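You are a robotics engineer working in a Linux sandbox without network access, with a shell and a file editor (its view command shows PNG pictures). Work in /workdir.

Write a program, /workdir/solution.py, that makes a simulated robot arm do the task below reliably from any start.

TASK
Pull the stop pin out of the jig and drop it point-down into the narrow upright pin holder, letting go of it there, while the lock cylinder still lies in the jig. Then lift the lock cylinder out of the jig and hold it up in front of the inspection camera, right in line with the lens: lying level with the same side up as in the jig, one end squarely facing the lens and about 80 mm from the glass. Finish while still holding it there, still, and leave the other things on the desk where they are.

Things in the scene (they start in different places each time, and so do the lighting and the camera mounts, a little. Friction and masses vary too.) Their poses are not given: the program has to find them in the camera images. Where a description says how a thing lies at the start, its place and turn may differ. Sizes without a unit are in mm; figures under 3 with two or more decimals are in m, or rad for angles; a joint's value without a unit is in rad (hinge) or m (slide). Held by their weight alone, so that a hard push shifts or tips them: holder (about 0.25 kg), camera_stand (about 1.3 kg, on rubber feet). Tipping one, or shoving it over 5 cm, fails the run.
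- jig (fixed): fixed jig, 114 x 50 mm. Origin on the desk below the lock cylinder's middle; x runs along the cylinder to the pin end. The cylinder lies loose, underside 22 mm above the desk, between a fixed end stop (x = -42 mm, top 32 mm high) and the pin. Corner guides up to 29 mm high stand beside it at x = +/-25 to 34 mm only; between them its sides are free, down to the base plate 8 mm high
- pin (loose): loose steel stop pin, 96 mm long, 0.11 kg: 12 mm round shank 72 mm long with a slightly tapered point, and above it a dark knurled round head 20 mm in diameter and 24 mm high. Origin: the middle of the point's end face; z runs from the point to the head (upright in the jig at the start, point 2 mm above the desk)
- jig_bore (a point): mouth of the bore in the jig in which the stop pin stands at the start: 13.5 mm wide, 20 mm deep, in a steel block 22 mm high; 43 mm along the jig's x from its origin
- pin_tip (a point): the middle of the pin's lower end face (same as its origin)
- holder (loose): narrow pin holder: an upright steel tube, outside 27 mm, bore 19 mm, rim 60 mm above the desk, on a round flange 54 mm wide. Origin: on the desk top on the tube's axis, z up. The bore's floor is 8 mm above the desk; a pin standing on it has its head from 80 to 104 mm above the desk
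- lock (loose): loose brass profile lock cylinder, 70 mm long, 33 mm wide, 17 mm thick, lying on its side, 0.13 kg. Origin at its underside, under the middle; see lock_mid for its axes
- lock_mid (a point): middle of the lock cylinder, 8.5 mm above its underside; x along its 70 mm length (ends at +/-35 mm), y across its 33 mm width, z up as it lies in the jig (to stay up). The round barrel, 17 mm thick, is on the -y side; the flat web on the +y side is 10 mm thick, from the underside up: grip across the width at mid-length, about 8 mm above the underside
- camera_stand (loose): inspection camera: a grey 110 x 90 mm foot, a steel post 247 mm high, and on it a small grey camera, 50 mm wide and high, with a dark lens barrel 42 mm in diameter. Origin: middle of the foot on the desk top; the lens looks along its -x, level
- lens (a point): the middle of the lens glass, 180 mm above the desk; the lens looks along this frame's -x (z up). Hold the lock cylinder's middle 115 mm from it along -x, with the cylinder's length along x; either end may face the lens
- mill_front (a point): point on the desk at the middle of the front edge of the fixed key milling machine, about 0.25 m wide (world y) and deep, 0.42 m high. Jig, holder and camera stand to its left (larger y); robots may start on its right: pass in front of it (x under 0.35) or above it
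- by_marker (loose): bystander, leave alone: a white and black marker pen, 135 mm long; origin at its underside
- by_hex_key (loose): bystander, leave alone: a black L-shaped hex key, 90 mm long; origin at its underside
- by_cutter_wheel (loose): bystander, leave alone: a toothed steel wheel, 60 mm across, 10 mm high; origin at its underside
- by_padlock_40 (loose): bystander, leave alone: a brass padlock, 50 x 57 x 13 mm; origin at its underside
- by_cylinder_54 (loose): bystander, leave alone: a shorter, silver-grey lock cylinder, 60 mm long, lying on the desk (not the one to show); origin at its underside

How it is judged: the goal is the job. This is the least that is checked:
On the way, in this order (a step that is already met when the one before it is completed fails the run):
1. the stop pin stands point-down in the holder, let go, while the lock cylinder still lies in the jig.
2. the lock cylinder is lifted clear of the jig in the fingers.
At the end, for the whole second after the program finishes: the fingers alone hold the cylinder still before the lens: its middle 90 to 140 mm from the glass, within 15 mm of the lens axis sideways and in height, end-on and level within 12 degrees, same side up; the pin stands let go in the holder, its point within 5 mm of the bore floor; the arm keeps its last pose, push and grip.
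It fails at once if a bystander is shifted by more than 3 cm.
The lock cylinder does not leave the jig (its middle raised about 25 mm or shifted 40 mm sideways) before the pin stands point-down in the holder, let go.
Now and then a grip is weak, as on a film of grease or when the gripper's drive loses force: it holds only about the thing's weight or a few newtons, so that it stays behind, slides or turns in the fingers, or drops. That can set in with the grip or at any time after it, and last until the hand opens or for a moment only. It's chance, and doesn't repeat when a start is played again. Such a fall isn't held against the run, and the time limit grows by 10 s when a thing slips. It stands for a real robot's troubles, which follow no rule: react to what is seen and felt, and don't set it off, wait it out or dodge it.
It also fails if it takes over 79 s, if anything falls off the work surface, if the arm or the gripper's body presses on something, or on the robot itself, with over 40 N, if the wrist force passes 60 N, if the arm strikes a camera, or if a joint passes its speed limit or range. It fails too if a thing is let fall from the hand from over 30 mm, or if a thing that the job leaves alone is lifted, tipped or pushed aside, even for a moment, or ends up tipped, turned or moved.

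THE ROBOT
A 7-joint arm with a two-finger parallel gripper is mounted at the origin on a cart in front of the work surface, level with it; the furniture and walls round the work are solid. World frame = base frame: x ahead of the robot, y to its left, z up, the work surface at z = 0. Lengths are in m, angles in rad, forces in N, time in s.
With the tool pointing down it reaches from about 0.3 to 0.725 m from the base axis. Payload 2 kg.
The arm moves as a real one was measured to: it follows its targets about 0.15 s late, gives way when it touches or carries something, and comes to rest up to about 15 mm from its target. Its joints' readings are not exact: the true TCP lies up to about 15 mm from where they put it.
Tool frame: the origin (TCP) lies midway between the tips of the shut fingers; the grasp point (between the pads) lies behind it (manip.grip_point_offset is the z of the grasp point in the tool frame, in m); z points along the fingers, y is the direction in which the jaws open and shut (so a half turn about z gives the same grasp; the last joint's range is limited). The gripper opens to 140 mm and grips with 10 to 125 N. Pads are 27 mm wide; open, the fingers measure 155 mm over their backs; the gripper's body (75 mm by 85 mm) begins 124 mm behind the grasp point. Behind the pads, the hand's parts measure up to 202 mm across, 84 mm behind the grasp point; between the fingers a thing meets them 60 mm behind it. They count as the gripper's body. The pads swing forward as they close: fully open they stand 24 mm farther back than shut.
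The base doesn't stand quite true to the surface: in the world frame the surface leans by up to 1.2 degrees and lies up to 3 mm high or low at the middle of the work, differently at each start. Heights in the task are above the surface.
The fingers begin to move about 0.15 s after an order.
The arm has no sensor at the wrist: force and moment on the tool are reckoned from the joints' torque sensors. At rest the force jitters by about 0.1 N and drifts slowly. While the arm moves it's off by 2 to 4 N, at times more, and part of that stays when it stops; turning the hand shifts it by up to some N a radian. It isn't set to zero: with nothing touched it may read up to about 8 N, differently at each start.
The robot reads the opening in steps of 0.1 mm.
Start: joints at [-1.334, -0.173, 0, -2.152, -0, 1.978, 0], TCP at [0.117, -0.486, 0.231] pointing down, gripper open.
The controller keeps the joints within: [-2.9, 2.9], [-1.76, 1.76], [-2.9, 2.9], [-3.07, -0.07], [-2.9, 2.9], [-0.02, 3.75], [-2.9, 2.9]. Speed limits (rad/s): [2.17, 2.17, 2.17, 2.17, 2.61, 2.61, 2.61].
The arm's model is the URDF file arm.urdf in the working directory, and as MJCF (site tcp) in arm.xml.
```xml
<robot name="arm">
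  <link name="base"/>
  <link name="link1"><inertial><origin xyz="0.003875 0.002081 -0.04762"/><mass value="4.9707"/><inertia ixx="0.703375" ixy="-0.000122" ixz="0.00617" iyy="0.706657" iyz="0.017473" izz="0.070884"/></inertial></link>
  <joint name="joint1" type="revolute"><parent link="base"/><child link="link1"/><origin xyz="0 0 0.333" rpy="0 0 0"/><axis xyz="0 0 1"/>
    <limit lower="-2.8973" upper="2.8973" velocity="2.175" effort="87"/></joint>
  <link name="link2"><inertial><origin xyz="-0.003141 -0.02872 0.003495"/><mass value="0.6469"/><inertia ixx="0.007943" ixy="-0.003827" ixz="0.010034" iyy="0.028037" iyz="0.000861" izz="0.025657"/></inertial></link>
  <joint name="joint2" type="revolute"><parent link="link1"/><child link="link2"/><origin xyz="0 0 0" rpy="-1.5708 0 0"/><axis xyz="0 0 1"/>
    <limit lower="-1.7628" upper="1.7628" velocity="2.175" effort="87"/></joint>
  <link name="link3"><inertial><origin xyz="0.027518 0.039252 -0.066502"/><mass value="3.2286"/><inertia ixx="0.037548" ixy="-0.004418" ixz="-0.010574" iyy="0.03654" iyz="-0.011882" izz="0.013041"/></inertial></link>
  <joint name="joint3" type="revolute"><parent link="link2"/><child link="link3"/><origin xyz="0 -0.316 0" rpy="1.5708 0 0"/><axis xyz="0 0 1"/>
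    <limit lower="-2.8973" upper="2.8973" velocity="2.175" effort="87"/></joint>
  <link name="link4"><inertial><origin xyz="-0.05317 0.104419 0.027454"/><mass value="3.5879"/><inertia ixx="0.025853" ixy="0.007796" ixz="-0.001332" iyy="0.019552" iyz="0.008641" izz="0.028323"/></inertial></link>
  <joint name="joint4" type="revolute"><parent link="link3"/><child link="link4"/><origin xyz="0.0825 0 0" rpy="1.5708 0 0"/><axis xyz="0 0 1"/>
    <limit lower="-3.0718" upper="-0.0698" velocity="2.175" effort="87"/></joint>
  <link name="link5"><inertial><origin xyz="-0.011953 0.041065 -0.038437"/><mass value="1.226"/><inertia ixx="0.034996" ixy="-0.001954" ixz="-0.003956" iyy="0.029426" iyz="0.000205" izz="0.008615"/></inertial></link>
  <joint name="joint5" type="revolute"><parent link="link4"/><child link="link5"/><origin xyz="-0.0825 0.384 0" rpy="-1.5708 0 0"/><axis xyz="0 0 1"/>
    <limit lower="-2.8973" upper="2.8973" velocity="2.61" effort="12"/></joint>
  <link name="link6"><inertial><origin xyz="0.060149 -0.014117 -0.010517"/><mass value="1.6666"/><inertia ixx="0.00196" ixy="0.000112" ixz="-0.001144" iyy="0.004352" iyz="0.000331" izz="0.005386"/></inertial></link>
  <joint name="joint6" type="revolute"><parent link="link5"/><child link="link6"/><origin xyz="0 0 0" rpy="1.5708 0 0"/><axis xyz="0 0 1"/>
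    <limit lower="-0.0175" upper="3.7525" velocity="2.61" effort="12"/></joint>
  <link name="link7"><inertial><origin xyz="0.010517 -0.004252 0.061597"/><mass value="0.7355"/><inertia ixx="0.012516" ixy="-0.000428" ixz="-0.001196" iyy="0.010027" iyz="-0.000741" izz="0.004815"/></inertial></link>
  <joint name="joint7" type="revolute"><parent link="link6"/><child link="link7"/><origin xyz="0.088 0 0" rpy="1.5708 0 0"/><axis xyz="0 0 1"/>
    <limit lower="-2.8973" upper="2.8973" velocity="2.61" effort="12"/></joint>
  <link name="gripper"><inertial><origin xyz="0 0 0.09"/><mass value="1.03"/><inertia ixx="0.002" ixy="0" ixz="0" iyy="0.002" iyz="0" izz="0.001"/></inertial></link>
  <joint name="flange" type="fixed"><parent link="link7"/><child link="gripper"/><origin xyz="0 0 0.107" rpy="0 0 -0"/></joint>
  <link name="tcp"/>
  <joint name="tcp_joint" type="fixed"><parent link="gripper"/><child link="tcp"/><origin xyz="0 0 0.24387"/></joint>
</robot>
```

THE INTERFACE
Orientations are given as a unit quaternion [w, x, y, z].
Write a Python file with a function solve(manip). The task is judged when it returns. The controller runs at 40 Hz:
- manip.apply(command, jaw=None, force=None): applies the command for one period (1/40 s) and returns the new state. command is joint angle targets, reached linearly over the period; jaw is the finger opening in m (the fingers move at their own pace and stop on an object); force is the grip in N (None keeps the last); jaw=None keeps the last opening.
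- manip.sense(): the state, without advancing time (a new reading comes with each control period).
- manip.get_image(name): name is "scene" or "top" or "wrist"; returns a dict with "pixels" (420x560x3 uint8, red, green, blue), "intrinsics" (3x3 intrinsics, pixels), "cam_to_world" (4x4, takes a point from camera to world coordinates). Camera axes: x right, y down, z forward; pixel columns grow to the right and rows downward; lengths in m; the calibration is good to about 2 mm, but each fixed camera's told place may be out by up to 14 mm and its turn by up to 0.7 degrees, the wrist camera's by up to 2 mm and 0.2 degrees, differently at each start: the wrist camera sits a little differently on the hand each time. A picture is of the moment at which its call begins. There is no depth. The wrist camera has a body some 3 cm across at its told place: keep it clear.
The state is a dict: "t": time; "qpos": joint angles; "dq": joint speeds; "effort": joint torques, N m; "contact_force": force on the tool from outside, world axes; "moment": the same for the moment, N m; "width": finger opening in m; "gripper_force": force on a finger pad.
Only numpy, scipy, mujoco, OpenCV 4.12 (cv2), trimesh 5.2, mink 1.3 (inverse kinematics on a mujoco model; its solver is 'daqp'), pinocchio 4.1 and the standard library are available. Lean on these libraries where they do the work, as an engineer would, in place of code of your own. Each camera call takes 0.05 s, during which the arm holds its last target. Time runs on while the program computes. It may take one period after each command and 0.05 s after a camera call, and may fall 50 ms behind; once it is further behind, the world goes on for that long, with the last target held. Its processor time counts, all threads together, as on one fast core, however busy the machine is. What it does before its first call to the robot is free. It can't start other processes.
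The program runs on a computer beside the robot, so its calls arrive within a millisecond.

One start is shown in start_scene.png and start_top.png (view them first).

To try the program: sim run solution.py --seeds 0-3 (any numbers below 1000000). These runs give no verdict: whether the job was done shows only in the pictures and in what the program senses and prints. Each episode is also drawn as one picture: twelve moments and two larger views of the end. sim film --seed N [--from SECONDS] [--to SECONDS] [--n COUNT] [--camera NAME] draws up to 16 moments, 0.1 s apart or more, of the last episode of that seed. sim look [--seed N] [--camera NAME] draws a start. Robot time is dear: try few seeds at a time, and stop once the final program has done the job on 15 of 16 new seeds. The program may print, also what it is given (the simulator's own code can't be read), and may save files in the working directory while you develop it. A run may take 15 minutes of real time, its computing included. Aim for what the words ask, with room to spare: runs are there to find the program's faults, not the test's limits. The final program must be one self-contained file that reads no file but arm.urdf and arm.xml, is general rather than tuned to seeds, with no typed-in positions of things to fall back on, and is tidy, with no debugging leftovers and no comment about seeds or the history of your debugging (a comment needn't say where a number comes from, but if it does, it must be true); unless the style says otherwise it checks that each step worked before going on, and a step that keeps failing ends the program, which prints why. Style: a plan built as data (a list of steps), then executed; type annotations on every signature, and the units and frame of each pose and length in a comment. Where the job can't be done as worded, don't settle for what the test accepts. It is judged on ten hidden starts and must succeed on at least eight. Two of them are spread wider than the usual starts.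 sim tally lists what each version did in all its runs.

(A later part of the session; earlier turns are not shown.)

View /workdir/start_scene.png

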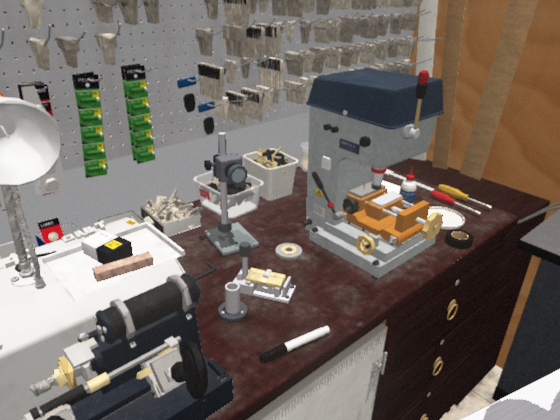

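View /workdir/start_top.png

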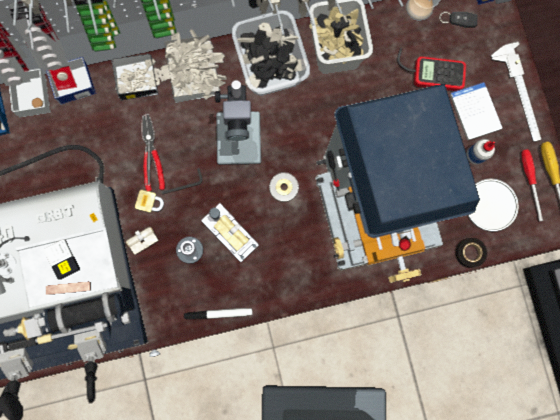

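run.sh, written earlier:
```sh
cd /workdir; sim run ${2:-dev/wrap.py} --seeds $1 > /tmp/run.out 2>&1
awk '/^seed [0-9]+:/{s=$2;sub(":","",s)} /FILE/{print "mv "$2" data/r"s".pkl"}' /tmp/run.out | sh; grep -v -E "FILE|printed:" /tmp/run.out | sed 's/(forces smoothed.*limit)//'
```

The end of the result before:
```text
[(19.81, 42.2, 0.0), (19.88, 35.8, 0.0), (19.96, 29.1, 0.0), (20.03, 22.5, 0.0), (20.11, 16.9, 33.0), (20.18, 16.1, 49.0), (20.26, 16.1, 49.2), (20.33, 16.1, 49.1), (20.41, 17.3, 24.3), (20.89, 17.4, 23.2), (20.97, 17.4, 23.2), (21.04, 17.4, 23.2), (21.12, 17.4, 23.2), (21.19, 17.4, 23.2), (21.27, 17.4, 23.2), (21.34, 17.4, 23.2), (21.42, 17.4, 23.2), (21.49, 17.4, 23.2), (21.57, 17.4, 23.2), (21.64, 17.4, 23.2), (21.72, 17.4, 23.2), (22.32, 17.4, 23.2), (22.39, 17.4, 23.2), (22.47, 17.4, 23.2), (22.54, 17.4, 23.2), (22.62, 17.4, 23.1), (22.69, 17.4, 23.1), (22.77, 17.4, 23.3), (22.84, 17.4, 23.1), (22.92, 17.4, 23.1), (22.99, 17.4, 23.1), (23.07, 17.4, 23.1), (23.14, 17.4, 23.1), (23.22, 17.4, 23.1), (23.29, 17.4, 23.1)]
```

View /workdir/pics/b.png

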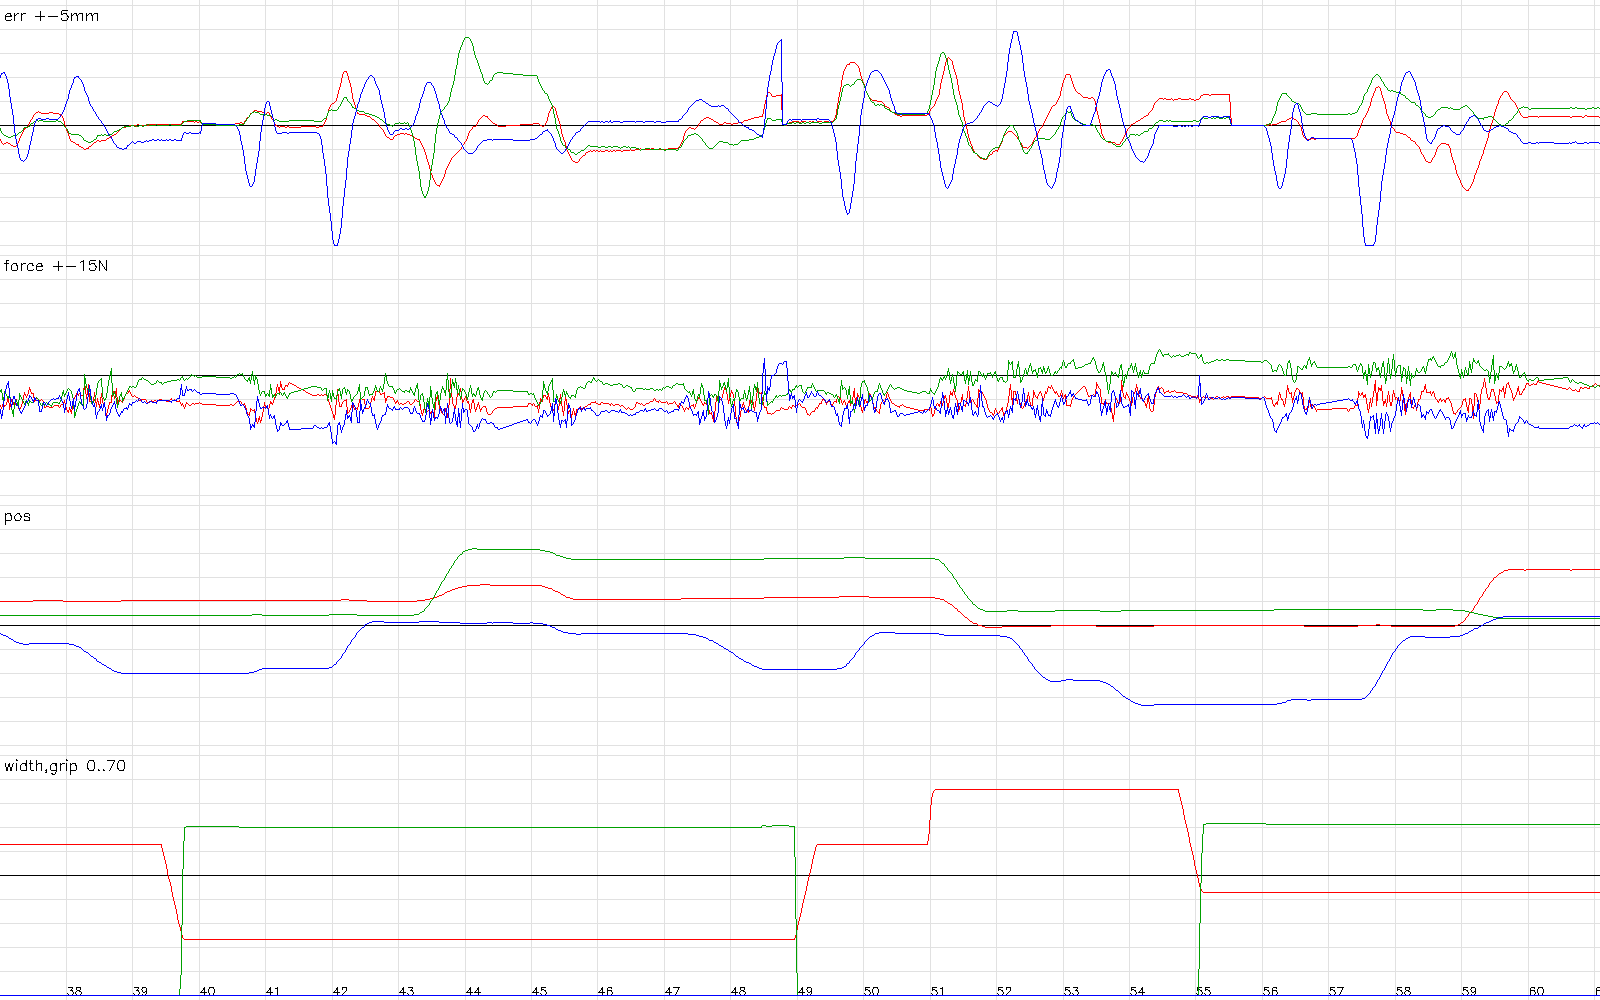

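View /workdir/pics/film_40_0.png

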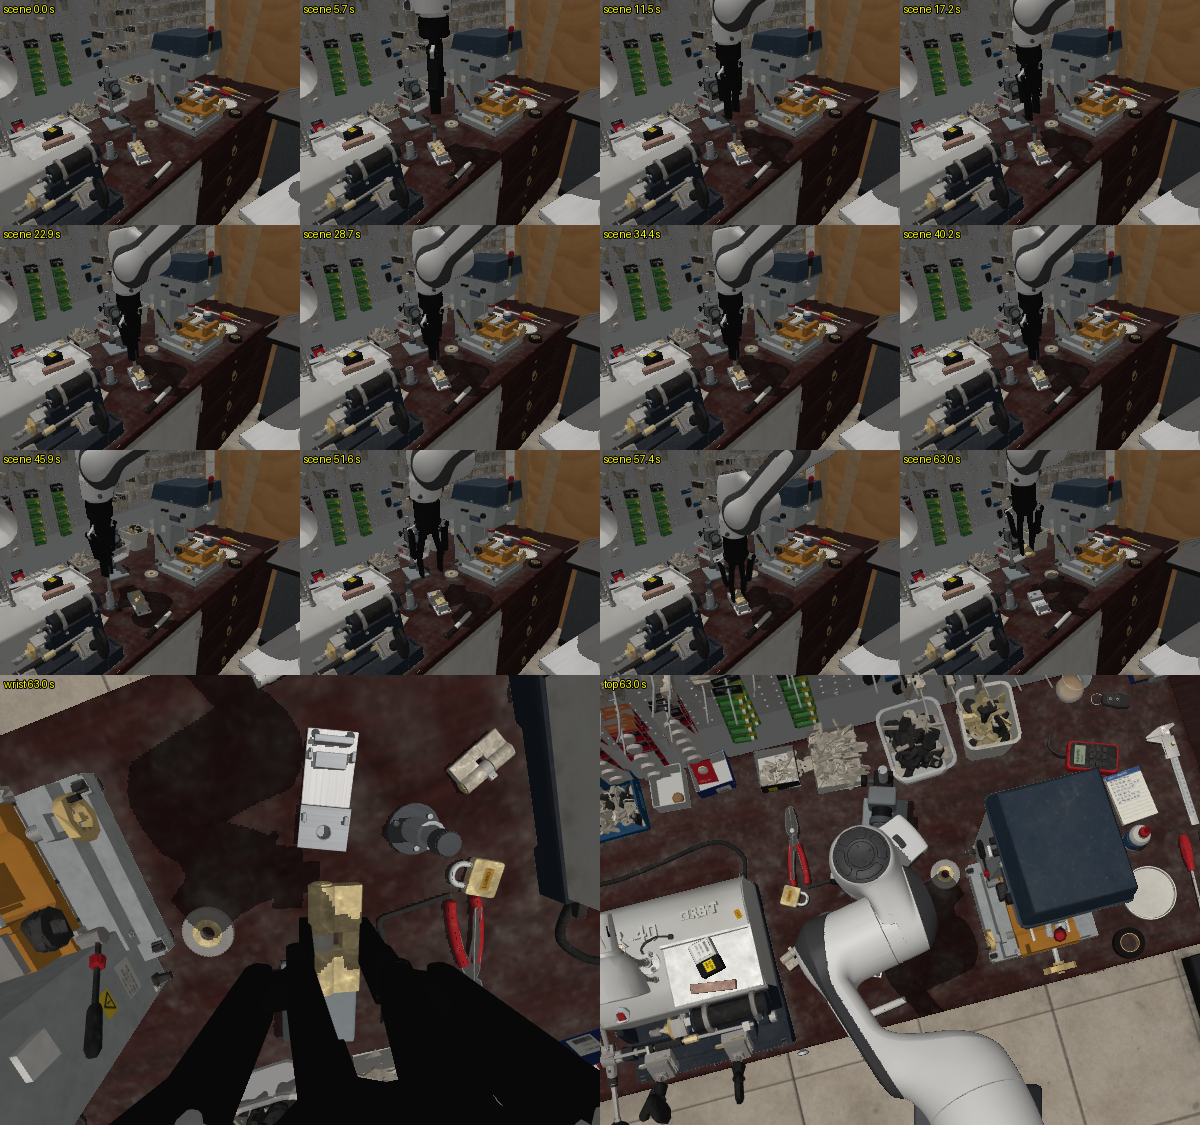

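```bash
cd /workdir; cat > dev/t8.py <<'E'
import sys,pickle;sys.path[:0]=['.','dev']
from solution import *;from viz import *
np.set_printoptions(precision=1,suppress=True)
L=pickle.load(open('data/r0.pkl','rb'));I=[]
for k,n,C,P,sc,T,x,tag,held in L['fits']:
    im=L['ims'][k]
    if n=='LOCK' and tag=='best' and im['name']=='wrist':
        V=View(im,C,hand_blockers(T,im['s']['width']));m=fit([V],LOCK,P,loose(.01,.01,.2,.1));H=np.linalg.inv(T)@m.pose;print(H[:3,3]*1000,np.degrees(H[:2,2]),m.score)
        I.append(cv2.resize(im['pixels'][160:320,265:360,::-1],None,fx=4,fy=4,interpolation=cv2.INTER_CUBIC))
sheet(I,5)
E
python dev/t8.py
python - <<'E'
s=open('dev/plant.py').read()
s=s.replace("    def res(x):","""    log=pickle.load(open('data/r0.pkl','rb'))['log'];t=np.array([l[1]['t'] for l in log]);k=np.repeat(np.arange(len(t)-1),np.maximum(1,np.round(np.diff(t)/.025)).astype(int));k=k[(t[k]>36)]
    U2=np.array([l[0] for l in log])[k];Q2=np.array([l[1]['qpos'] for l in log])[k];P0=np.load('data/P.npy');U=U[:700];Q=Q[:700]
    def res(x):
        p=Plant(P0*np.exp(x),Q2[0]);e2=(np.array([p.step(u)[0] for u in U2])-Q2).ravel()*1000""").replace("*1000,x*5]","*1000,e2,x*10]").replace("max_nfev=14","max_nfev=10").replace("save('data/P.npy'","save('data/P2.npy'")
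open('dev/plant2.py','w').write(s)
E
python dev/plant2.py
```

View /workdir/pics/a.png

```text
[-1.2 -0.4 24.2] [2.5 3.7] 0.760742483068365
[ -1.1  -0.5 -15.7] [2.5 4.1] 0.7858763523510682
[ -1.   -0.5 -15.4] [2.1 3.4] 0.7911947222009761
[ -1.7  -0.2 -17.9] [4.2 9.5] 0.8074530487817481
[ -1.7  -0.2 -17.8] [4.1 9.4] 0.8079937628123502
2.6689224992797778
2.4668666374202086 [ 47.473  23.723  47.354  26.119  48.641  15.361  22.825 816.385  34.64    5.25    6.394   5.972   5.25    3.614   0.847   2.63   35.105   4.306   0.899   1.232   0.761
   0.897   1.282   0.955   1.045   0.076   4.283]
```

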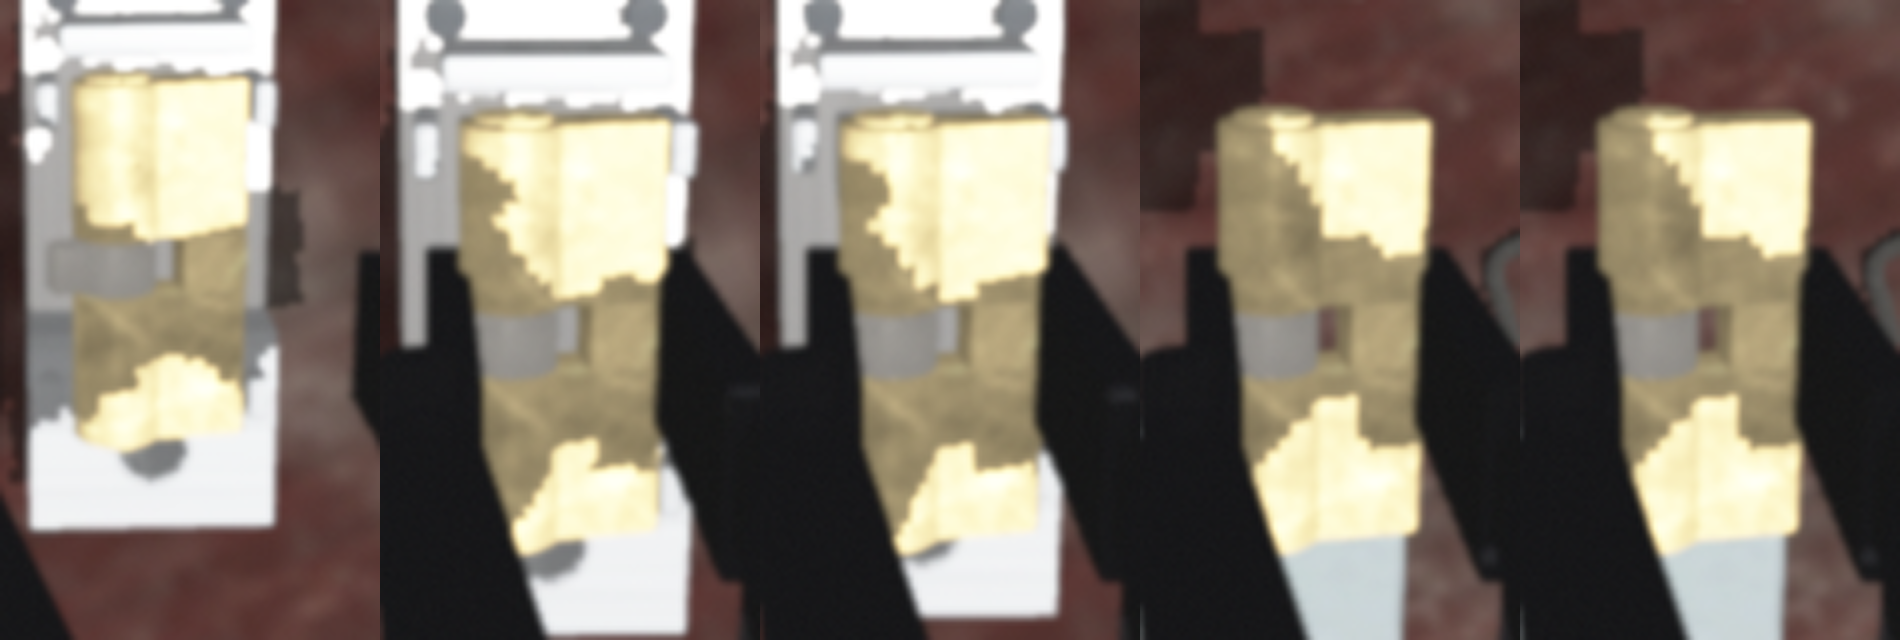

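```bash
cd /workdir; python - <<'E'
s=open('dev/ctl.py').read()
s=s.replace("data/P.npy","data/P2.npy").replace("I+=ki*.025*np.clip(e,-ec,ec)","I=np.clip(I*(1-.025*lk)+ki*.025*np.tanh(ep/ec),-.6,.6)").replace("kp*ep+I+np.linalg.solve(K,","kp*ep+np.linalg.solve(K,I+").replace("ec,lag=g","ec,lag,lk=g").replace("Jp[2]*3","Jp[2]*4.3")
s=s.replace("[.5,2,.8,.002,.01,.05,.004,.9]","[.6,1,.85,.0012,.003,.07,.001,.87,1.5]").replace("[.5,.6,.2,.6,.6,.6,.6,.15]","[.3,.6,.1,.5,.5,.3,.6,.1,.5]").replace("Pp[25]*=dl;","Pp[25]*=dl;Pp[26]+=(f-.9)*5;").replace("(.75,1),(1,.8),(1.25,1)","(.8,1),(1,.85),(1.25,1)")
open('dev/ctl.py','w').write(s)
E
python dev/ctl.py 2>&1 | grep -v -E "WARN|^$"; rm -f MUJOCO_LOG.TXT
```

```text
Traceback (most recent call last):
  File "/workdir/dev/ctl.py", line 37, in <module>
    X=mu+sd*rng.normal(size=(48,8));o=np.array(pool.map(ev,np.exp(X)));b=np.argsort((o*[1,1,.2,.03]).sum((1,2)))[:10]
         ~~^~~~~~~~~~~~~~~~~~~~~~~~
ValueError: operands could not be broadcast together with shapes (9,) (48,8)
```

```bash
cd /workdir; sed -i 's/(48,8)/(48,9)/' dev/ctl.py; python dev/ctl.py 2>&1 | grep -v -E "WARN|^$"; rm -f MUJOCO_LOG.TXT
```

```text
[0.6256 0.8991 0.9132 0.0011 0.0034 0.0796 0.0014 0.8463 1.4329] [0.0702 0.224  0.0279 0.2247 0.3608 0.0883 0.4401 0.1    0.451 ] [[0.4963 0.5238 1.3276 4.7982]
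 [0.4103 0.3871 1.3004 3.6962]
 [1.1522 0.9462 2.3928 6.0353]]
```

```bash
cd /workdir; cat > dev/ed.py <<'E'
class Ed:
    def __init__(s): s.s=open('/workdir/solution.py').read()
    def rep(s,a,b):
        assert s.s.count(a)==1,(s.s.count(a),a);s.s=s.s.replace(a,b)
    def between(s,a,b,t):
        i=s.s.index(a);j=s.s.index(b,i);s.s=s.s[:i]+t+s.s[j:]
    def save(s): open('/workdir/solution.py','w').write(s.s)
E
python - <<'E'
import sys;sys.path.insert(0,'dev');from ed import *
e=Ed()
e.between("    STIFFNESS =","\n    def __init__",'''    STIFFNESS = np.array([47.0, 25.0, 47.0, 26.0, 48.0, 16.0, 23.0]), 815.0, 34.0
    DAMPING = np.array([5.2, 6.4, 6.0, 5.3, 3.6, 0.85, 2.6]), 35.0, 4.3
    FRICTION = np.array([0.9, 1.23, 0.76, 0.9, 1.28, 0.96, 1.05])  # N m
    SAG = 4.0  # N of the hand's weight that the drives do not hold up
''')
e.rep("self.trim = np.zeros(7)  # rad","self.trim = np.zeros(7)  # N m, builds up until a stuck joint moves")
e.between("        coming = creep","    def home_in",'''        coming = creep * (error + 0.075 * (speeds[0] - state["dq"]))  # rad, when this order will take effect
        self.trim += self.PERIOD * (0.9 * np.tanh(coming / 0.0014) - 1.0 * self.trim)
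        torque = (0.85 * damping @ speeds[-1] + self.SAG * shift[2] + self.trim
                  + 0.9 * self.FRICTION * np.tanh(speeds[-1] / 0.0034 + coming / 0.0012))
        self.manip.apply(wanted + 0.6 * coming + np.linalg.solve(stiffness, torque), **gripper)

''')
e.between("            freedom = loose(0.001, 0.0005, 0.03, 0) if","        handle, shift",'''            shape, freedom = ((PIN_HEAD, loose(0.0005, 0.0005, 0.03, 0)) if item is STOP_PIN
                              else (LOCK, loose(0.003, 0.0005, 0.003, 0.05)))
            match = wrist.view.find(shape, [self.rest_pose()], 8, freedom)
        else:
            guess = wrist.view.slide(item.shape, expected, 12).pose
            match = fit([wrist.view, *self.views("scene")], item.shape, guess, loose(0.005, 0.002, 0.05, 0.05))
        if match.score < GLIMPSED:
            raise Lost(f"the wrist camera does not show the {item.name}")
''')
e.rep('''        self.arm.yield_here()
        self.see_held(item)
''','''        self.arm.yield_here()
        if not self.holding(item):
            raise Lost(f"the fingers closed to {1000 * self.arm.opening:.0f} mm, so they missed the {item.name}")
        if self.weak():
            raise Lost(f"the fingers press the {item.name} with only {self.arm.squeeze:.0f} N")

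    def weak(self) -> bool:
        return self.arm.squeeze < 0.6 * GRIP
''')
e.between("    def see_held","    def put_back",'''    def see_held(self, item: Item) -> Pose:
        """Measure the item in the fingers (tool frame); it may have slid down the pads or swung between them."""
        if not self.holding(item):
            raise Lost(f"the {item.name} slipped out of the fingers")
        tool, handle = self.arm.tool, carry(self.held, item.handle)  # handle: m, tool frame
        views = wrist, scene = self.views("wrist", "scene")
        x, y, z = tool[:3, :3].T
        lever = (tool @ self.held)[:3, 3] - carry(tool, handle)  # m, world frame
        freedom = np.array([np.r_[0.0005 * axis, 0, 0, 0] for axis in (x, y, z)]
                           + [np.r_[np.cross(turn, lever), turn] for turn in (0.004 * x, 0.01 * y, 0.01 * z)])
        steady = fit([wrist], item.shape, tool @ self.held, freedom).pose
        # The scene camera knows the hand's place only to some 2 mm: that much disagreement is its own.
        error = (fit([scene], item.shape, steady, loose(0.001, 0.001, 0, 0)).pose - steady)[:3, 3]
        scene.camera = moved(scene.camera, -np.clip(error, -0.002, 0.002))
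        swung = [tool @ pose(handle, 0, swing) @ pose(-handle) @ self.held for swing in np.arange(-0.9, 0.91, 0.09)]
        slid = [moved(at, -drop * UP) for at in swung for drop in np.arange(0, item.depth + 0.01, 0.004)]
        slipped = best_fit(views, item.shape, slid, 3 * freedom)
        return np.linalg.inv(tool) @ (slipped.pose if slipped.score > score(views, item.shape, steady) + 0.06 else steady)

    def grip_failing(self, item: Item, seen: Pose) -> bool:
        """Whether the grip feels weak or the item, as `seen` (tool frame), has moved in it."""
        slide = np.linalg.norm(carry(seen, item.handle) - carry(self.held, item.handle))  # m
        if slide > 0.004 or abs(turn_between(self.held, seen)[1]) > 0.09:
            self.held = seen
            return True
        return self.weak()

''')
e.rep("0.008 * up), 0.1)\n        if self.grip_failing(item):","0.01 * up), 0.1)\n        if self.grip_failing(item, self.see_held(item)):")
e.rep("        self.see_held(STOP_PIN)","        self.held = self.see_held(STOP_PIN)")
e.between("        self.check_shown(wanted)\n","        if np.linalg.norm(at[:3, 3] - wanted",'''        first = self.see_held(CYLINDER)
        failing = self.grip_failing(CYLINDER, first)
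        if not failing:
            self.arm.stand_still(0.4)
            second = self.see_held(CYLINDER)
            creep = np.abs(carry(second, LOCK.points) - carry(first, LOCK.points)).max()  # m
            failing = self.grip_failing(CYLINDER, second) or creep > 0.0012
        if failing:
            self.put_back(CYLINDER)
            raise Lost("the lock cylinder was slipping in the fingers")
        at = self.arm.tool @ self.held
''')
e.between("    def score(self","    def is_yellow",'''    def support(self, shape: Shape, at: Pose) -> Array:
        """Lengths (px) of the shape's outline at a world pose: on edges of the picture, not hidden, and in all."""
        _, pixels, normals, lengths = self.outline(shape, at)
        shown = lengths * self.sample(self.free, pixels[:, None])[:, 0]
        across, along = (self._squared_slope(shape, pixels[:, None], n)[:, 0]
                         for n in (normals, normals[:, ::-1] * [1, -1]))
        return np.array([shown @ self._edgeness(across, along), shown.sum(), lengths.sum()])

''')
e.rep("    return float(np.mean([view.score(shape, at) for view in views]))",'''    """How well the pictures bear the shape out at a world pose; up to half of it may be hidden."""
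    on_edges, shown, whole = sum(view.support(shape, at) for view in views)
    return float(on_edges / max(shown, whole / 2))''')
e.save()
E
sh dev/run.sh 1-3;  sh dev/run.sh 19
```

```text
seed 1: ran (36.28 s, 2.08 s of it while the program computed)
  peaks : {'wrist_N': 5.49, 'joint_speed': 0.51}
    0.1 s  survey | 1.2 s  pass mill | 4.8 s  look over desk | 6.5 s  look at stand | 9.9 s  find pin | 10.0 s  grip pin | 15.2 s  lift pin | 17.8 s  carry pin | 19.8 s  insert pin | 22.6 s  release pin | 24.5 s  find lock | 24.6 s  grip lock | 29.7 s  lift lock | 32.3 s  show lock | Done: the pin is in its holder and the lock cylinder is before the lens.
seed 2: ran (37.27 s, 2.17 s of it while the program computed)
  peaks : {'wrist_N': 6.0, 'joint_speed': 0.57}
    0.1 s  survey | 1.3 s  pass mill | 4.9 s  look over desk | 6.7 s  look at stand | 10.1 s  find pin | 10.2 s  grip pin | 15.5 s  lift pin | 18.1 s  carry pin | 20.3 s  insert pin | 23.0 s  release pin | 24.9 s  find lock | 25.0 s  grip lock | 30.8 s  lift lock | 33.5 s  show lock | Done: the pin is in its holder and the lock cylinder is before the lens.
seed 3: ran (44.11 s, 2.16 s of it while the program computed)
  peaks : {'wrist_N': 6.12, 'joint_speed': 0.57}
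    0.1 s  survey | 1.1 s  pass mill | 4.7 s  look over desk | 6.6 s  look at stand | 9.9 s  find pin | 10.0 s  grip pin | 14.8 s  lift pin | 'lift pin' failed: the pin does not come up with the fingers. | 18.3 s  find pin | 19.9 s  grip pin | 23.3 s  lift pin | 25.9 s  carry pin | 27.6 s  insert pin | 30.7 s  release pin | 32.7 s  find lock | 32.8 s  grip lock | 37.5 s  lift lock | 40.2 s  show lock | Done: the pin is in its holder and the lock cylinder is before the lens.
seed 1 drawn, picture: /workdir/pics/film_43_1.png
seed 2 drawn, picture: /workdir/pics/film_43_2.png
seed 3 drawn, picture: /workdir/pics/film_43_3.png
3 run
seed 19: ran (35.86 s, 2.08 s of it while the program computed)
  peaks : {'wrist_N': 5.88, 'joint_speed': 0.58}
    0.1 s  survey | 1.3 s  pass mill | 4.8 s  look over desk | 6.7 s  look at stand | 9.9 s  find pin | 10.0 s  grip pin | 14.8 s  lift pin | 17.3 s  carry pin | 18.9 s  insert pin | 21.8 s  release pin | 23.7 s  find lock | 23.8 s  grip lock | 28.5 s  lift lock | 31.2 s  show lock | Done: the pin is in its holder and the lock cylinder is before the lens.
seed 19 drawn, picture: /workdir/pics/film_44_19.png
1 run
```

```bash
cd /workdir; cat > dev/summ.py <<'E'
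import sys,pickle;sys.path[:0]=['.','dev']
import solution as S;from solution import *;from viz import *
np.set_printoptions(precision=1,suppress=True,linewidth=170)
I=[]
for sd in sys.argv[1:]:
    L=pickle.load(open('data/r%s.pkl'%sd,'rb'));K=Kinematics();E=Estimate(K);E.state=L['state'];J=Job.__new__(Job);J.kinematics=K
    fr={n:np.linalg.inv(L['mill'] if n=='mill' else E.thing(n)) for n in KEEP_OUT}
    G=L['log'][::4];c=[J.clearance(l[1]['qpos']+E.joint_errors,l[1]['width'],fr) for l in G]
    mn={}
    for k,n,C,P,sc,T,x,tag,held in L['fits']:
        if L['ims'][k]['name']!='scene': key=L['ims'][k]['name'][0]+':'+n[:5];mn[key]=min(mn.get(key,9),sc)
    sc,top,wr=L['ims'][-3:];V=View(sc,E.camera('scene',sc['cam_to_world'],0),hand_blockers(L['tool'],.033));Wv=View(wr,E.camera('wrist',wr['cam_to_world'],wr['s']['qpos']),hand_blockers(L['tool'],.033))
    st=V.find(STAND,[E.thing('stand')],10,loose(.001,.001,.003,.01));lk=fit([V,Wv],LOCK,V.slide(LOCK,L['tool']@L['held'],8).pose,loose(.003,.003,.03,.05));R=np.linalg.inv(st.pose@LENS)@lk.pose
    sq=[l[1]['gripper_force'] for l in L['log']];weak=[round(L['log'][i][1]['t'],1) for i in range(3,len(sq)-3) if all(.3<v<44 for v in sq[i-2:i+3])]
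    print(sd,'lock in lens',R[:3,3]*1000,Rotation.from_matrix(R[:3,:3]).as_euler('ZYX',degrees=True),'s%.2f'%lk.score,'clear %.0f@%.0f end %.0f'%(min(c)*1000,G[np.argmin(c)][1]['t'],c[-1]*1000),'weak',weak[:1]+weak[-1:],'\n    ',' '.join('%s %.2f'%kv for kv in mn.items()))
    I+=[label(cv2.resize(sc['pixels'][100:370,120:420,::-1],(300,270)),sd),cv2.resize(wr['pixels'][:,:,::-1],(360,270),interpolation=cv2.INTER_AREA)[:,45:345]]
sheet(I,6 if len(I)>8 else 4)
E
python dev/summ.py 1 2 3 19; cp pics/a.png pics/c.png; python dev/show.py 3 12 33; python dev/trk.py 3 10 45
```

View /workdir/pics/c.png

View /workdir/pics/a.png

View /workdir/pics/b.png

```text
1 lock in lens [-116.4   -2.6    0.4] [ 0.8 -0.2  1.3] s0.70 clear -1@28 end 93 weak [] 
     t:JIG_W 0.68 t:HOLDE 0.84 t:STAND 0.71 t:HOOD 0.71 w:JIG_W 0.64 w:HOLDE 0.70 w:STAND 0.73 w:PIN_H 0.64 w:PIN 0.45 w:LOCK 0.67 w:JIG 0.70
2 lock in lens [-114.3    3.5   -0.6] [ 2.1  4.3 -2.6] s0.63 clear 30@24 end 101 weak [] 
     t:JIG_W 0.60 t:HOLDE 0.77 t:STAND 0.73 t:HOOD 0.69 w:JIG_W 0.61 w:HOLDE 0.02 w:STAND 0.26 w:PIN_H 0.52 w:PIN 0.50 w:LOCK 0.72 w:JIG 0.61
3 lock in lens [-119.     0.9    2.1] [0.4 1.3 3. ] s0.74 clear 31@37 end 81 weak [15.4, 15.4] 
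     t:JIG_W 0.71 t:HOLDE 0.84 t:STAND 0.69 t:HOOD 0.77 w:JIG_W 0.63 w:HOLDE 0.63 w:STAND 0.36 w:PIN_H 0.53 w:PIN 0.20 w:LOCK 0.70 w:JIG 0.70
19 lock in lens [-117.1    4.4    2.7] [-1.1 -0.1 -5.3] s0.32 clear 6@33 end 6 weak [] 
     t:JIG_W 0.66 t:HOLDE 0.82 t:STAND 0.72 t:HOOD 0.70 w:JIG_W 0.62 w:HOLDE 0.80 w:STAND 0.18 w:PIN_H 0.61 w:PIN 0.53 w:LOCK 0.67 w:JIG 0.71
best 12.5 wrist JIG_WITH_PIN 0.63 [514.  227.4   2.1] [-1.9 -0.2] tool [-43.  -10.1 114. ] [-0.3 -0.1] w44.0
best 12.5 wrist PIN_HEAD 0.65 [556.2 243.5   2.4] [-1.8 -0.2] tool [ -0.7  -1.7 113.4] [-0.1  0.1] w44.0
fit 15.8 wrist PIN 0.20 [556.2 244.1  14.5] [-2.7 -0.8] tool [-0.5 -0.2 64.5] [-1.2  0. ] w14.9
fit 15.8 scene PIN 0.34 [556.2 243.7  14.7] [-2.7 -0.8] tool [-0.7  0.2 64.3] [-1.2  0. ] w14.9
best 15.8 wrist PIN 0.33 [555.8 243.2  -0.5] [-0.3  0.6] tool [-1.8  0.2 79.5] [1.6 0.2] w14.9
fit 19.8 wrist PIN_HEAD 0.59 [556.9 243.8   3.9] [-2.1 -1.1] tool [ -3.9  -1.  131.9] [0.7 0.8] w44.0
best 20.9 wrist JIG_WITH_PIN 0.63 [515.8 227.4   1.1] [-1.4 -0.3] tool [-44.3  -9.1 114.3] [0.2 0.3] w44.0
best 20.9 wrist PIN_HEAD 0.64 [557.6 243.    2.5] [-2.1 -0.1] tool [ -0.9   0.2 114. ] [-0.3 -0.1] w44.0
fit 24.2 wrist PIN 0.36 [558.2 244.7  12.5] [-3.  -0.9] tool [ 1.7 -0.4 64.4] [-1.5 -0.1] w16.0
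fit 24.3 scene PIN 0.27 [557.5 243.1  12.7] [-3.  -0.9] tool [ 0.3  0.6 64.2] [-1.5 -0.1] w16.0
best 24.2 wrist PIN 0.35 [558.4 245.5   8.2] [-2.2 -1. ] tool [ 2.2 -1.  68.7] [-0.9  0.4] w16.0
best 27.3 wrist HOLDER 0.71 [518.3 331.5  -3.4] [-1.2  0.3] tool [-28.5   0.9 153. ] [ 0.6 -0.1] w16.0
fit 27.4 wrist PIN 0.47 [539.4 348.4  86.4] [-2.1 -0.5] tool [ 0.  -0.5 64.5] [-0.4  0. ] w16.0
fit 27.4 scene PIN 0.70 [538.6 347.9  85.5] [-2.1 -0.5] tool [-1.  -0.5 65.3] [-0.4  0. ] w16.0
best 27.4 wrist PIN 0.58 [539.7 348.8  82.8] [-1.5 -0.6] tool [ 0.4 -0.8 68.1] [0.  0.4] w16.0
best 32.6 wrist PIN_HEAD 0.53 [519.6 332.4   8.5] [-1.8 -0.4] tool [ -2.6  -0.7 126.7] [0.2 0.1] w44.0
fit 32.7 wrist LOCK 0.70 [516.4 227.6  29.9] [-1.6 -0. ] tool [-61.6  85.7 104.5] [ 0.5 -0.1] w44.0
[  5.3  13.2   6.1   2.6  16.6   0.6 -16.9  -0.5   0.3  -0.1  -0.3   0.8  -0.1  -5.7  -2.5   5.7  -0.8  -5.6   1.6   2.6  -1.   -1.2   3.4   2.1   3.5  -0.6 -28.6   4.1]
```

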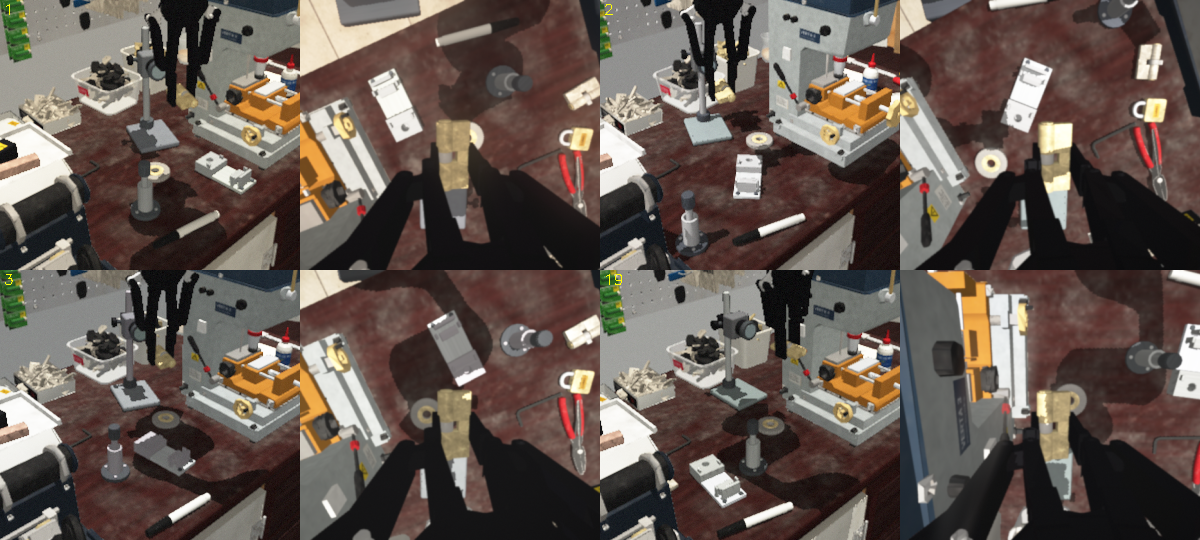

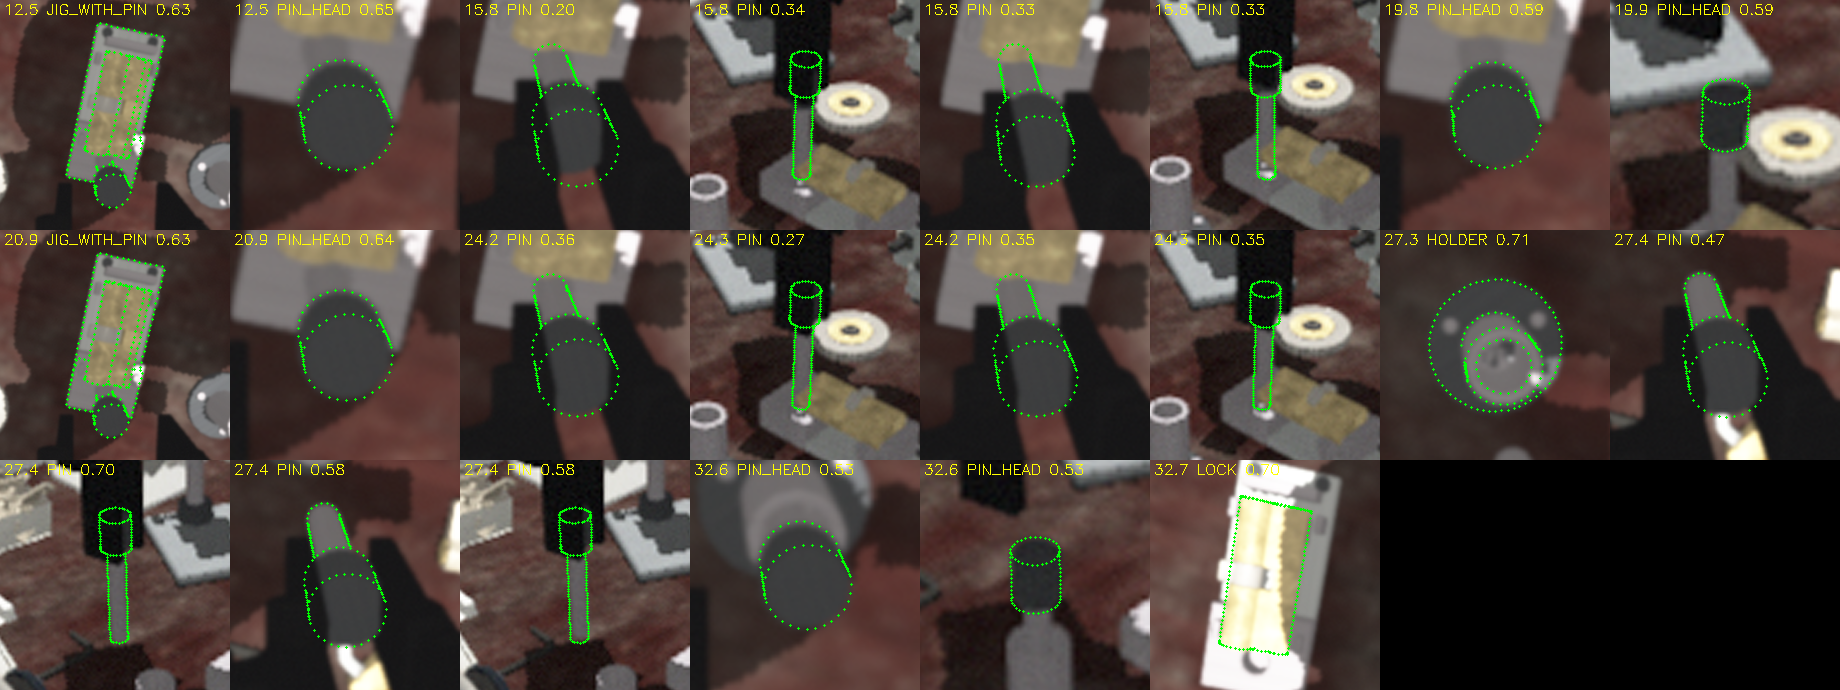

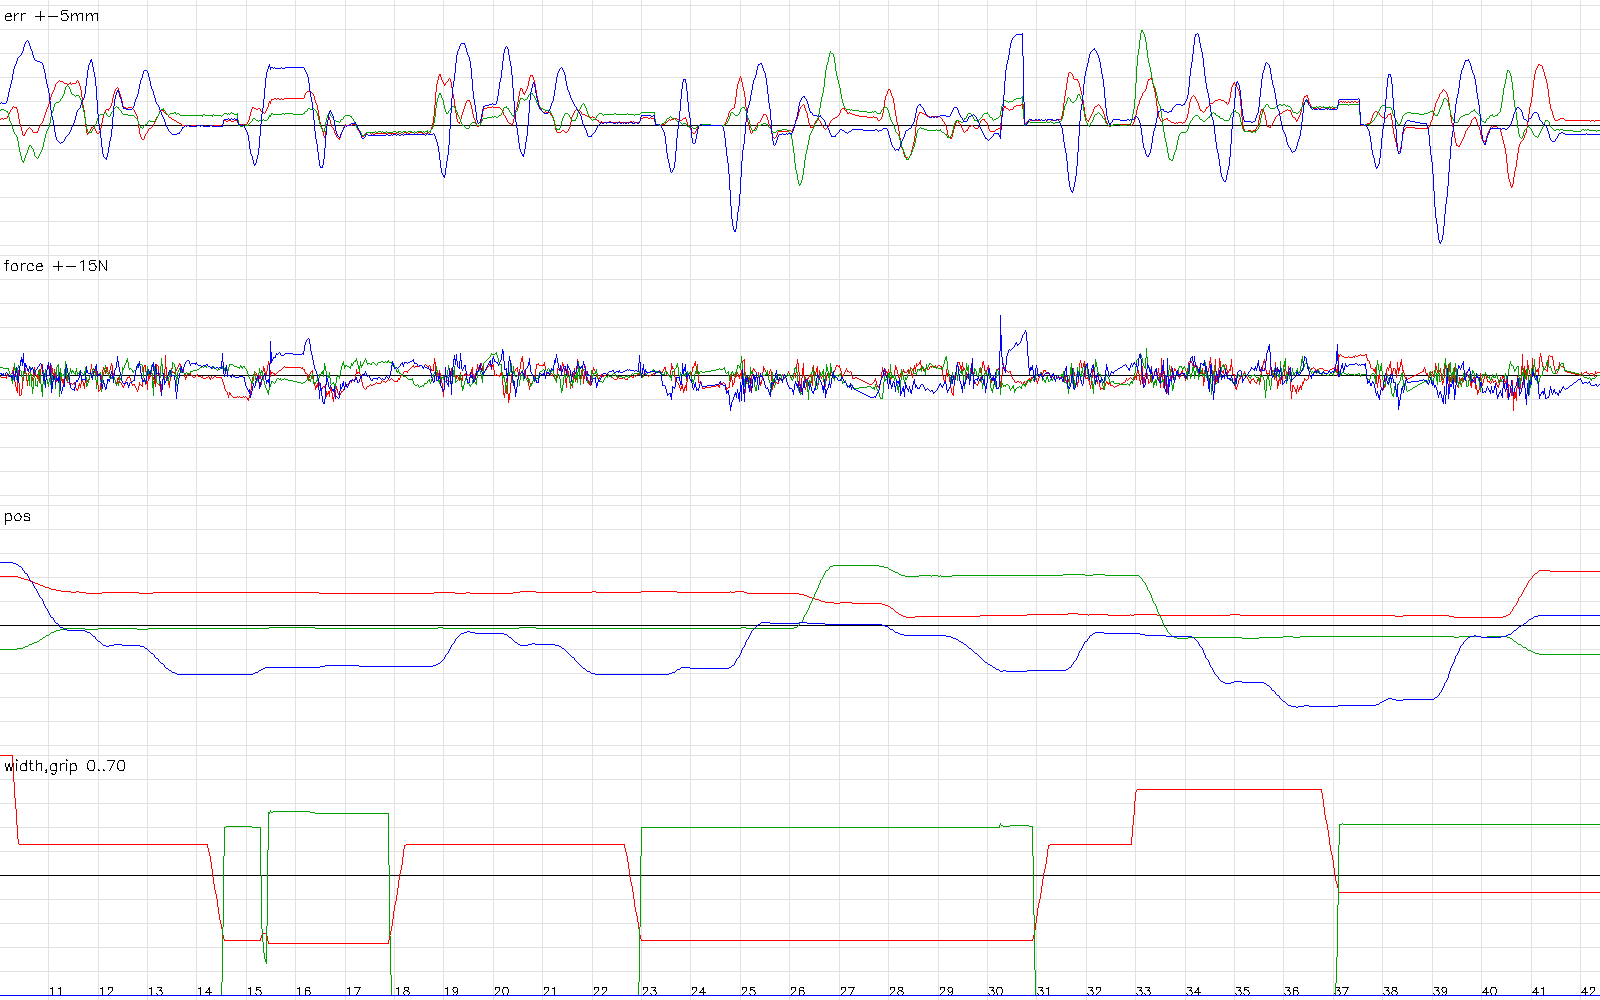

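```bash
cd /workdir; cat > dev/drop.py <<'E'
import os
exec(open('dev/wrap.py').read().replace('def solve','def inner_solve'))
def solve(manip):
    cases=eval(open('dev/cases').read())
    for i,c in enumerate(cases):
        try: os.mkdir('data/lk%d'%i);break
        except OSError: pass
    print('CASE',c);st={}
    def hook(job,L,k):
        t=manip.sense()['t']
        if 't' not in st and L['out'] and L['out'][-1].endswith(c[0]): st['t']=t+c[1];st['n']=0
        if 't' in st and t>st['t']:
            st['n']+=1
            if st['n']==1: st['w']=manip.sense()['width']+.0065
            if st['n']<=14: return dict(jaw=st['w'],force=10)
            if st['n']==15: return dict(jaw=0,force=50)
        return k
    inner_solve(manip,hook)
E
echo "[('carry pin',0.0),('carry pin',0.7),('insert pin',0.0),('show lock',1.2)]" > dev/cases; rmdir data/lk* 2>/dev/null; sh dev/run.sh 4-7 dev/drop.py;  python dev/summ.py 4 5 6 7
```

View /workdir/pics/a.png

```text
seed 4: ran (30.37 s, 1.95 s of it while the program computed)
  peaks : {'wrist_N': 3.26, 'joint_speed': 0.57}
    CASE ('carry pin', 0.7)
    0.1 s  survey | 1.1 s  pass mill | 4.6 s  look over desk | 6.5 s  look at stand | 9.2 s  find pin | 9.3 s  grip pin | 13.2 s  lift pin | 15.8 s  carry pin | 'carry pin' failed: the pin slipped out of the fingers. | 17.1 s  find pin | 18.8 s  find lock | 18.9 s  grip lock | 23.7 s  lift lock | 26.5 s  show lock | Done: the pin is in its holder and the lock cylinder is before the lens.
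seed 5: ran (44.08 s, 2.6 s of it while the program computed)
  peaks : {'wrist_N': 5.78, 'joint_speed': 0.56}
    CASE ('show lock', 1.2)
       rejected jig wrist
    Traceback (most recent call last):
      File "<string>", line 33, in inner_solve
      File "solution.py", line 1154, in solve
        execute(PLAN, Job(manip))
        ~~~~~~~^^^^^^^^^^^^^^^^^^
      File "solution.py", line 1142, in execute
        step.action(job)
        ~~~~~~~~~~~^^^^^
      File "solution.py", line 1048, in find_lock
        self.search(CYLINDER)
        ~~~~~~~~~~~^^^^^^^^^^
      File "solution.py", line 847, in search
        if top.view.score(item.shape, found.pose) < GLIMPSED:
           ^^^^^^^^^^^^^^
    AttributeError: 'View' object has no attribute 'score'
    0.1 s  survey | 1.2 s  pass mill | 4.7 s  look over desk | 6.5 s  look at stand | 10.2 s  find pin | 10.2 s  grip pin | 15.8 s  lift pin | 18.4 s  carry pin | 20.5 s  insert pin | 23.3 s  release pin | 25.2 s  find lock | 25.3 s  grip lock | 30.3 s  lift lock | 33.0 s  show lock | 'show lock' failed: the lock cylinder slipped out of the fingers. | 35.1 s  find lock
seed 6: ran (32.79 s, 2.12 s of it while the program computed)
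  peaks : {'wrist_N': 2.75, 'joint_speed': 0.57}
    CASE ('insert pin', 0.0)
    0.1 s  survey | 1.2 s  pass mill | 4.7 s  look over desk | 6.6 s  look at stand | 9.7 s  find pin | 9.8 s  grip pin | 14.6 s  lift pin | 17.2 s  carry pin | 19.1 s  insert pin | 'insert pin' failed: the pin slipped out of the fingers. | 19.7 s  find pin | 21.4 s  find lock | 21.4 s  grip lock | 26.2 s  lift lock | 28.9 s  show lock | Done: the pin is in its holder and the lock cylinder is before the lens.
seed 7: ran (25.58 s, 1.96 s of it while the program computed)
  peaks : {'wrist_N': 7.01, 'joint_speed': 0.5}
    CASE ('carry pin', 0.0)
    Traceback (most recent call last):
      File "<string>", line 33, in inner_solve
      File "solution.py", line 1154, in solve
        execute(PLAN, Job(manip))
        ~~~~~~~^^^^^^^^^^^^^^^^^^
      File "solution.py", line 1142, in execute
        step.action(job)
        ~~~~~~~~~~~^^^^^
      File "solution.py", line 978, in find_pin
        self.search(STOP_PIN)
        ~~~~~~~~~~~^^^^^^^^^^
      File "solution.py", line 847, in search
        if top.view.score(item.shape, found.pose) < GLIMPSED:
           ^^^^^^^^^^^^^^
    AttributeError: 'View' object has no attribute 'score'
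    0.1 s  survey | 1.2 s  pass mill | 4.8 s  look over desk | 6.5 s  look at stand | 9.1 s  find pin | 9.2 s  grip pin | 13.8 s  lift pin | 16.3 s  carry pin | 'carry pin' failed: the pin slipped out of the fingers. | 17.0 s  find pin
seed 4 drawn, picture: /workdir/pics/film_48_4.png
seed 5 drawn, picture: /workdir/pics/film_48_5.png
seed 6 drawn, picture: /workdir/pics/film_48_6.png
seed 7 drawn, picture: /workdir/pics/film_48_7.png
4 run
4 lock in lens [-118.9    1.3    1.7] [0.5 2.1 1.9] s0.56 clear 30@23 end 101 weak [] 
     t:JIG_W 0.64 t:HOLDE 0.83 t:STAND 0.75 t:HOOD 0.74 w:JIG_W 0.63 w:HOLDE 0.67 w:STAND 0.28 w:PIN_H 0.06 w:PIN 0.47 w:LOCK 0.56 w:JIG 0.69
5 lock in lens [-398.1 -136.   122.1] [ 41.7 -13.5  -0.6] s0.08 clear 29@30 end 205 weak [] 
     t:JIG_W 0.70 t:HOLDE 0.68 t:STAND 0.73 t:HOOD 0.72 w:JIG_W 0.64 w:HOLDE 0.79 w:STAND 0.43 w:PIN_H 0.67 w:PIN 0.41 w:LOCK 0.02 w:JIG 0.70 t:LOCK 0.80
6 lock in lens [-115.6   -1.4    1.9] [-0.4  0.5  0.9] s0.70 clear 31@26 end 101 weak [] 
     t:JIG_W 0.64 t:HOLDE 0.82 t:STAND 0.76 t:HOOD 0.75 w:JIG_W 0.66 w:HOLDE 0.79 w:STAND 0.41 w:PIN_H 0.05 w:PIN 0.53 w:LOCK 0.67 w:JIG 0.73
7 lock in lens [-352.1  139.8   61.4] [-39.5   0.1  -1.6] s0.06 clear 29@9 end 204 weak [] 
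     t:JIG_W 0.70 t:HOLDE 0.80 t:STAND 0.70 t:HOOD 0.73 w:JIG_W 0.59 w:HOLDE 0.80 w:STAND 0.22 w:PIN_H 0.19 w:PIN 0.41 t:PIN 0.39
```

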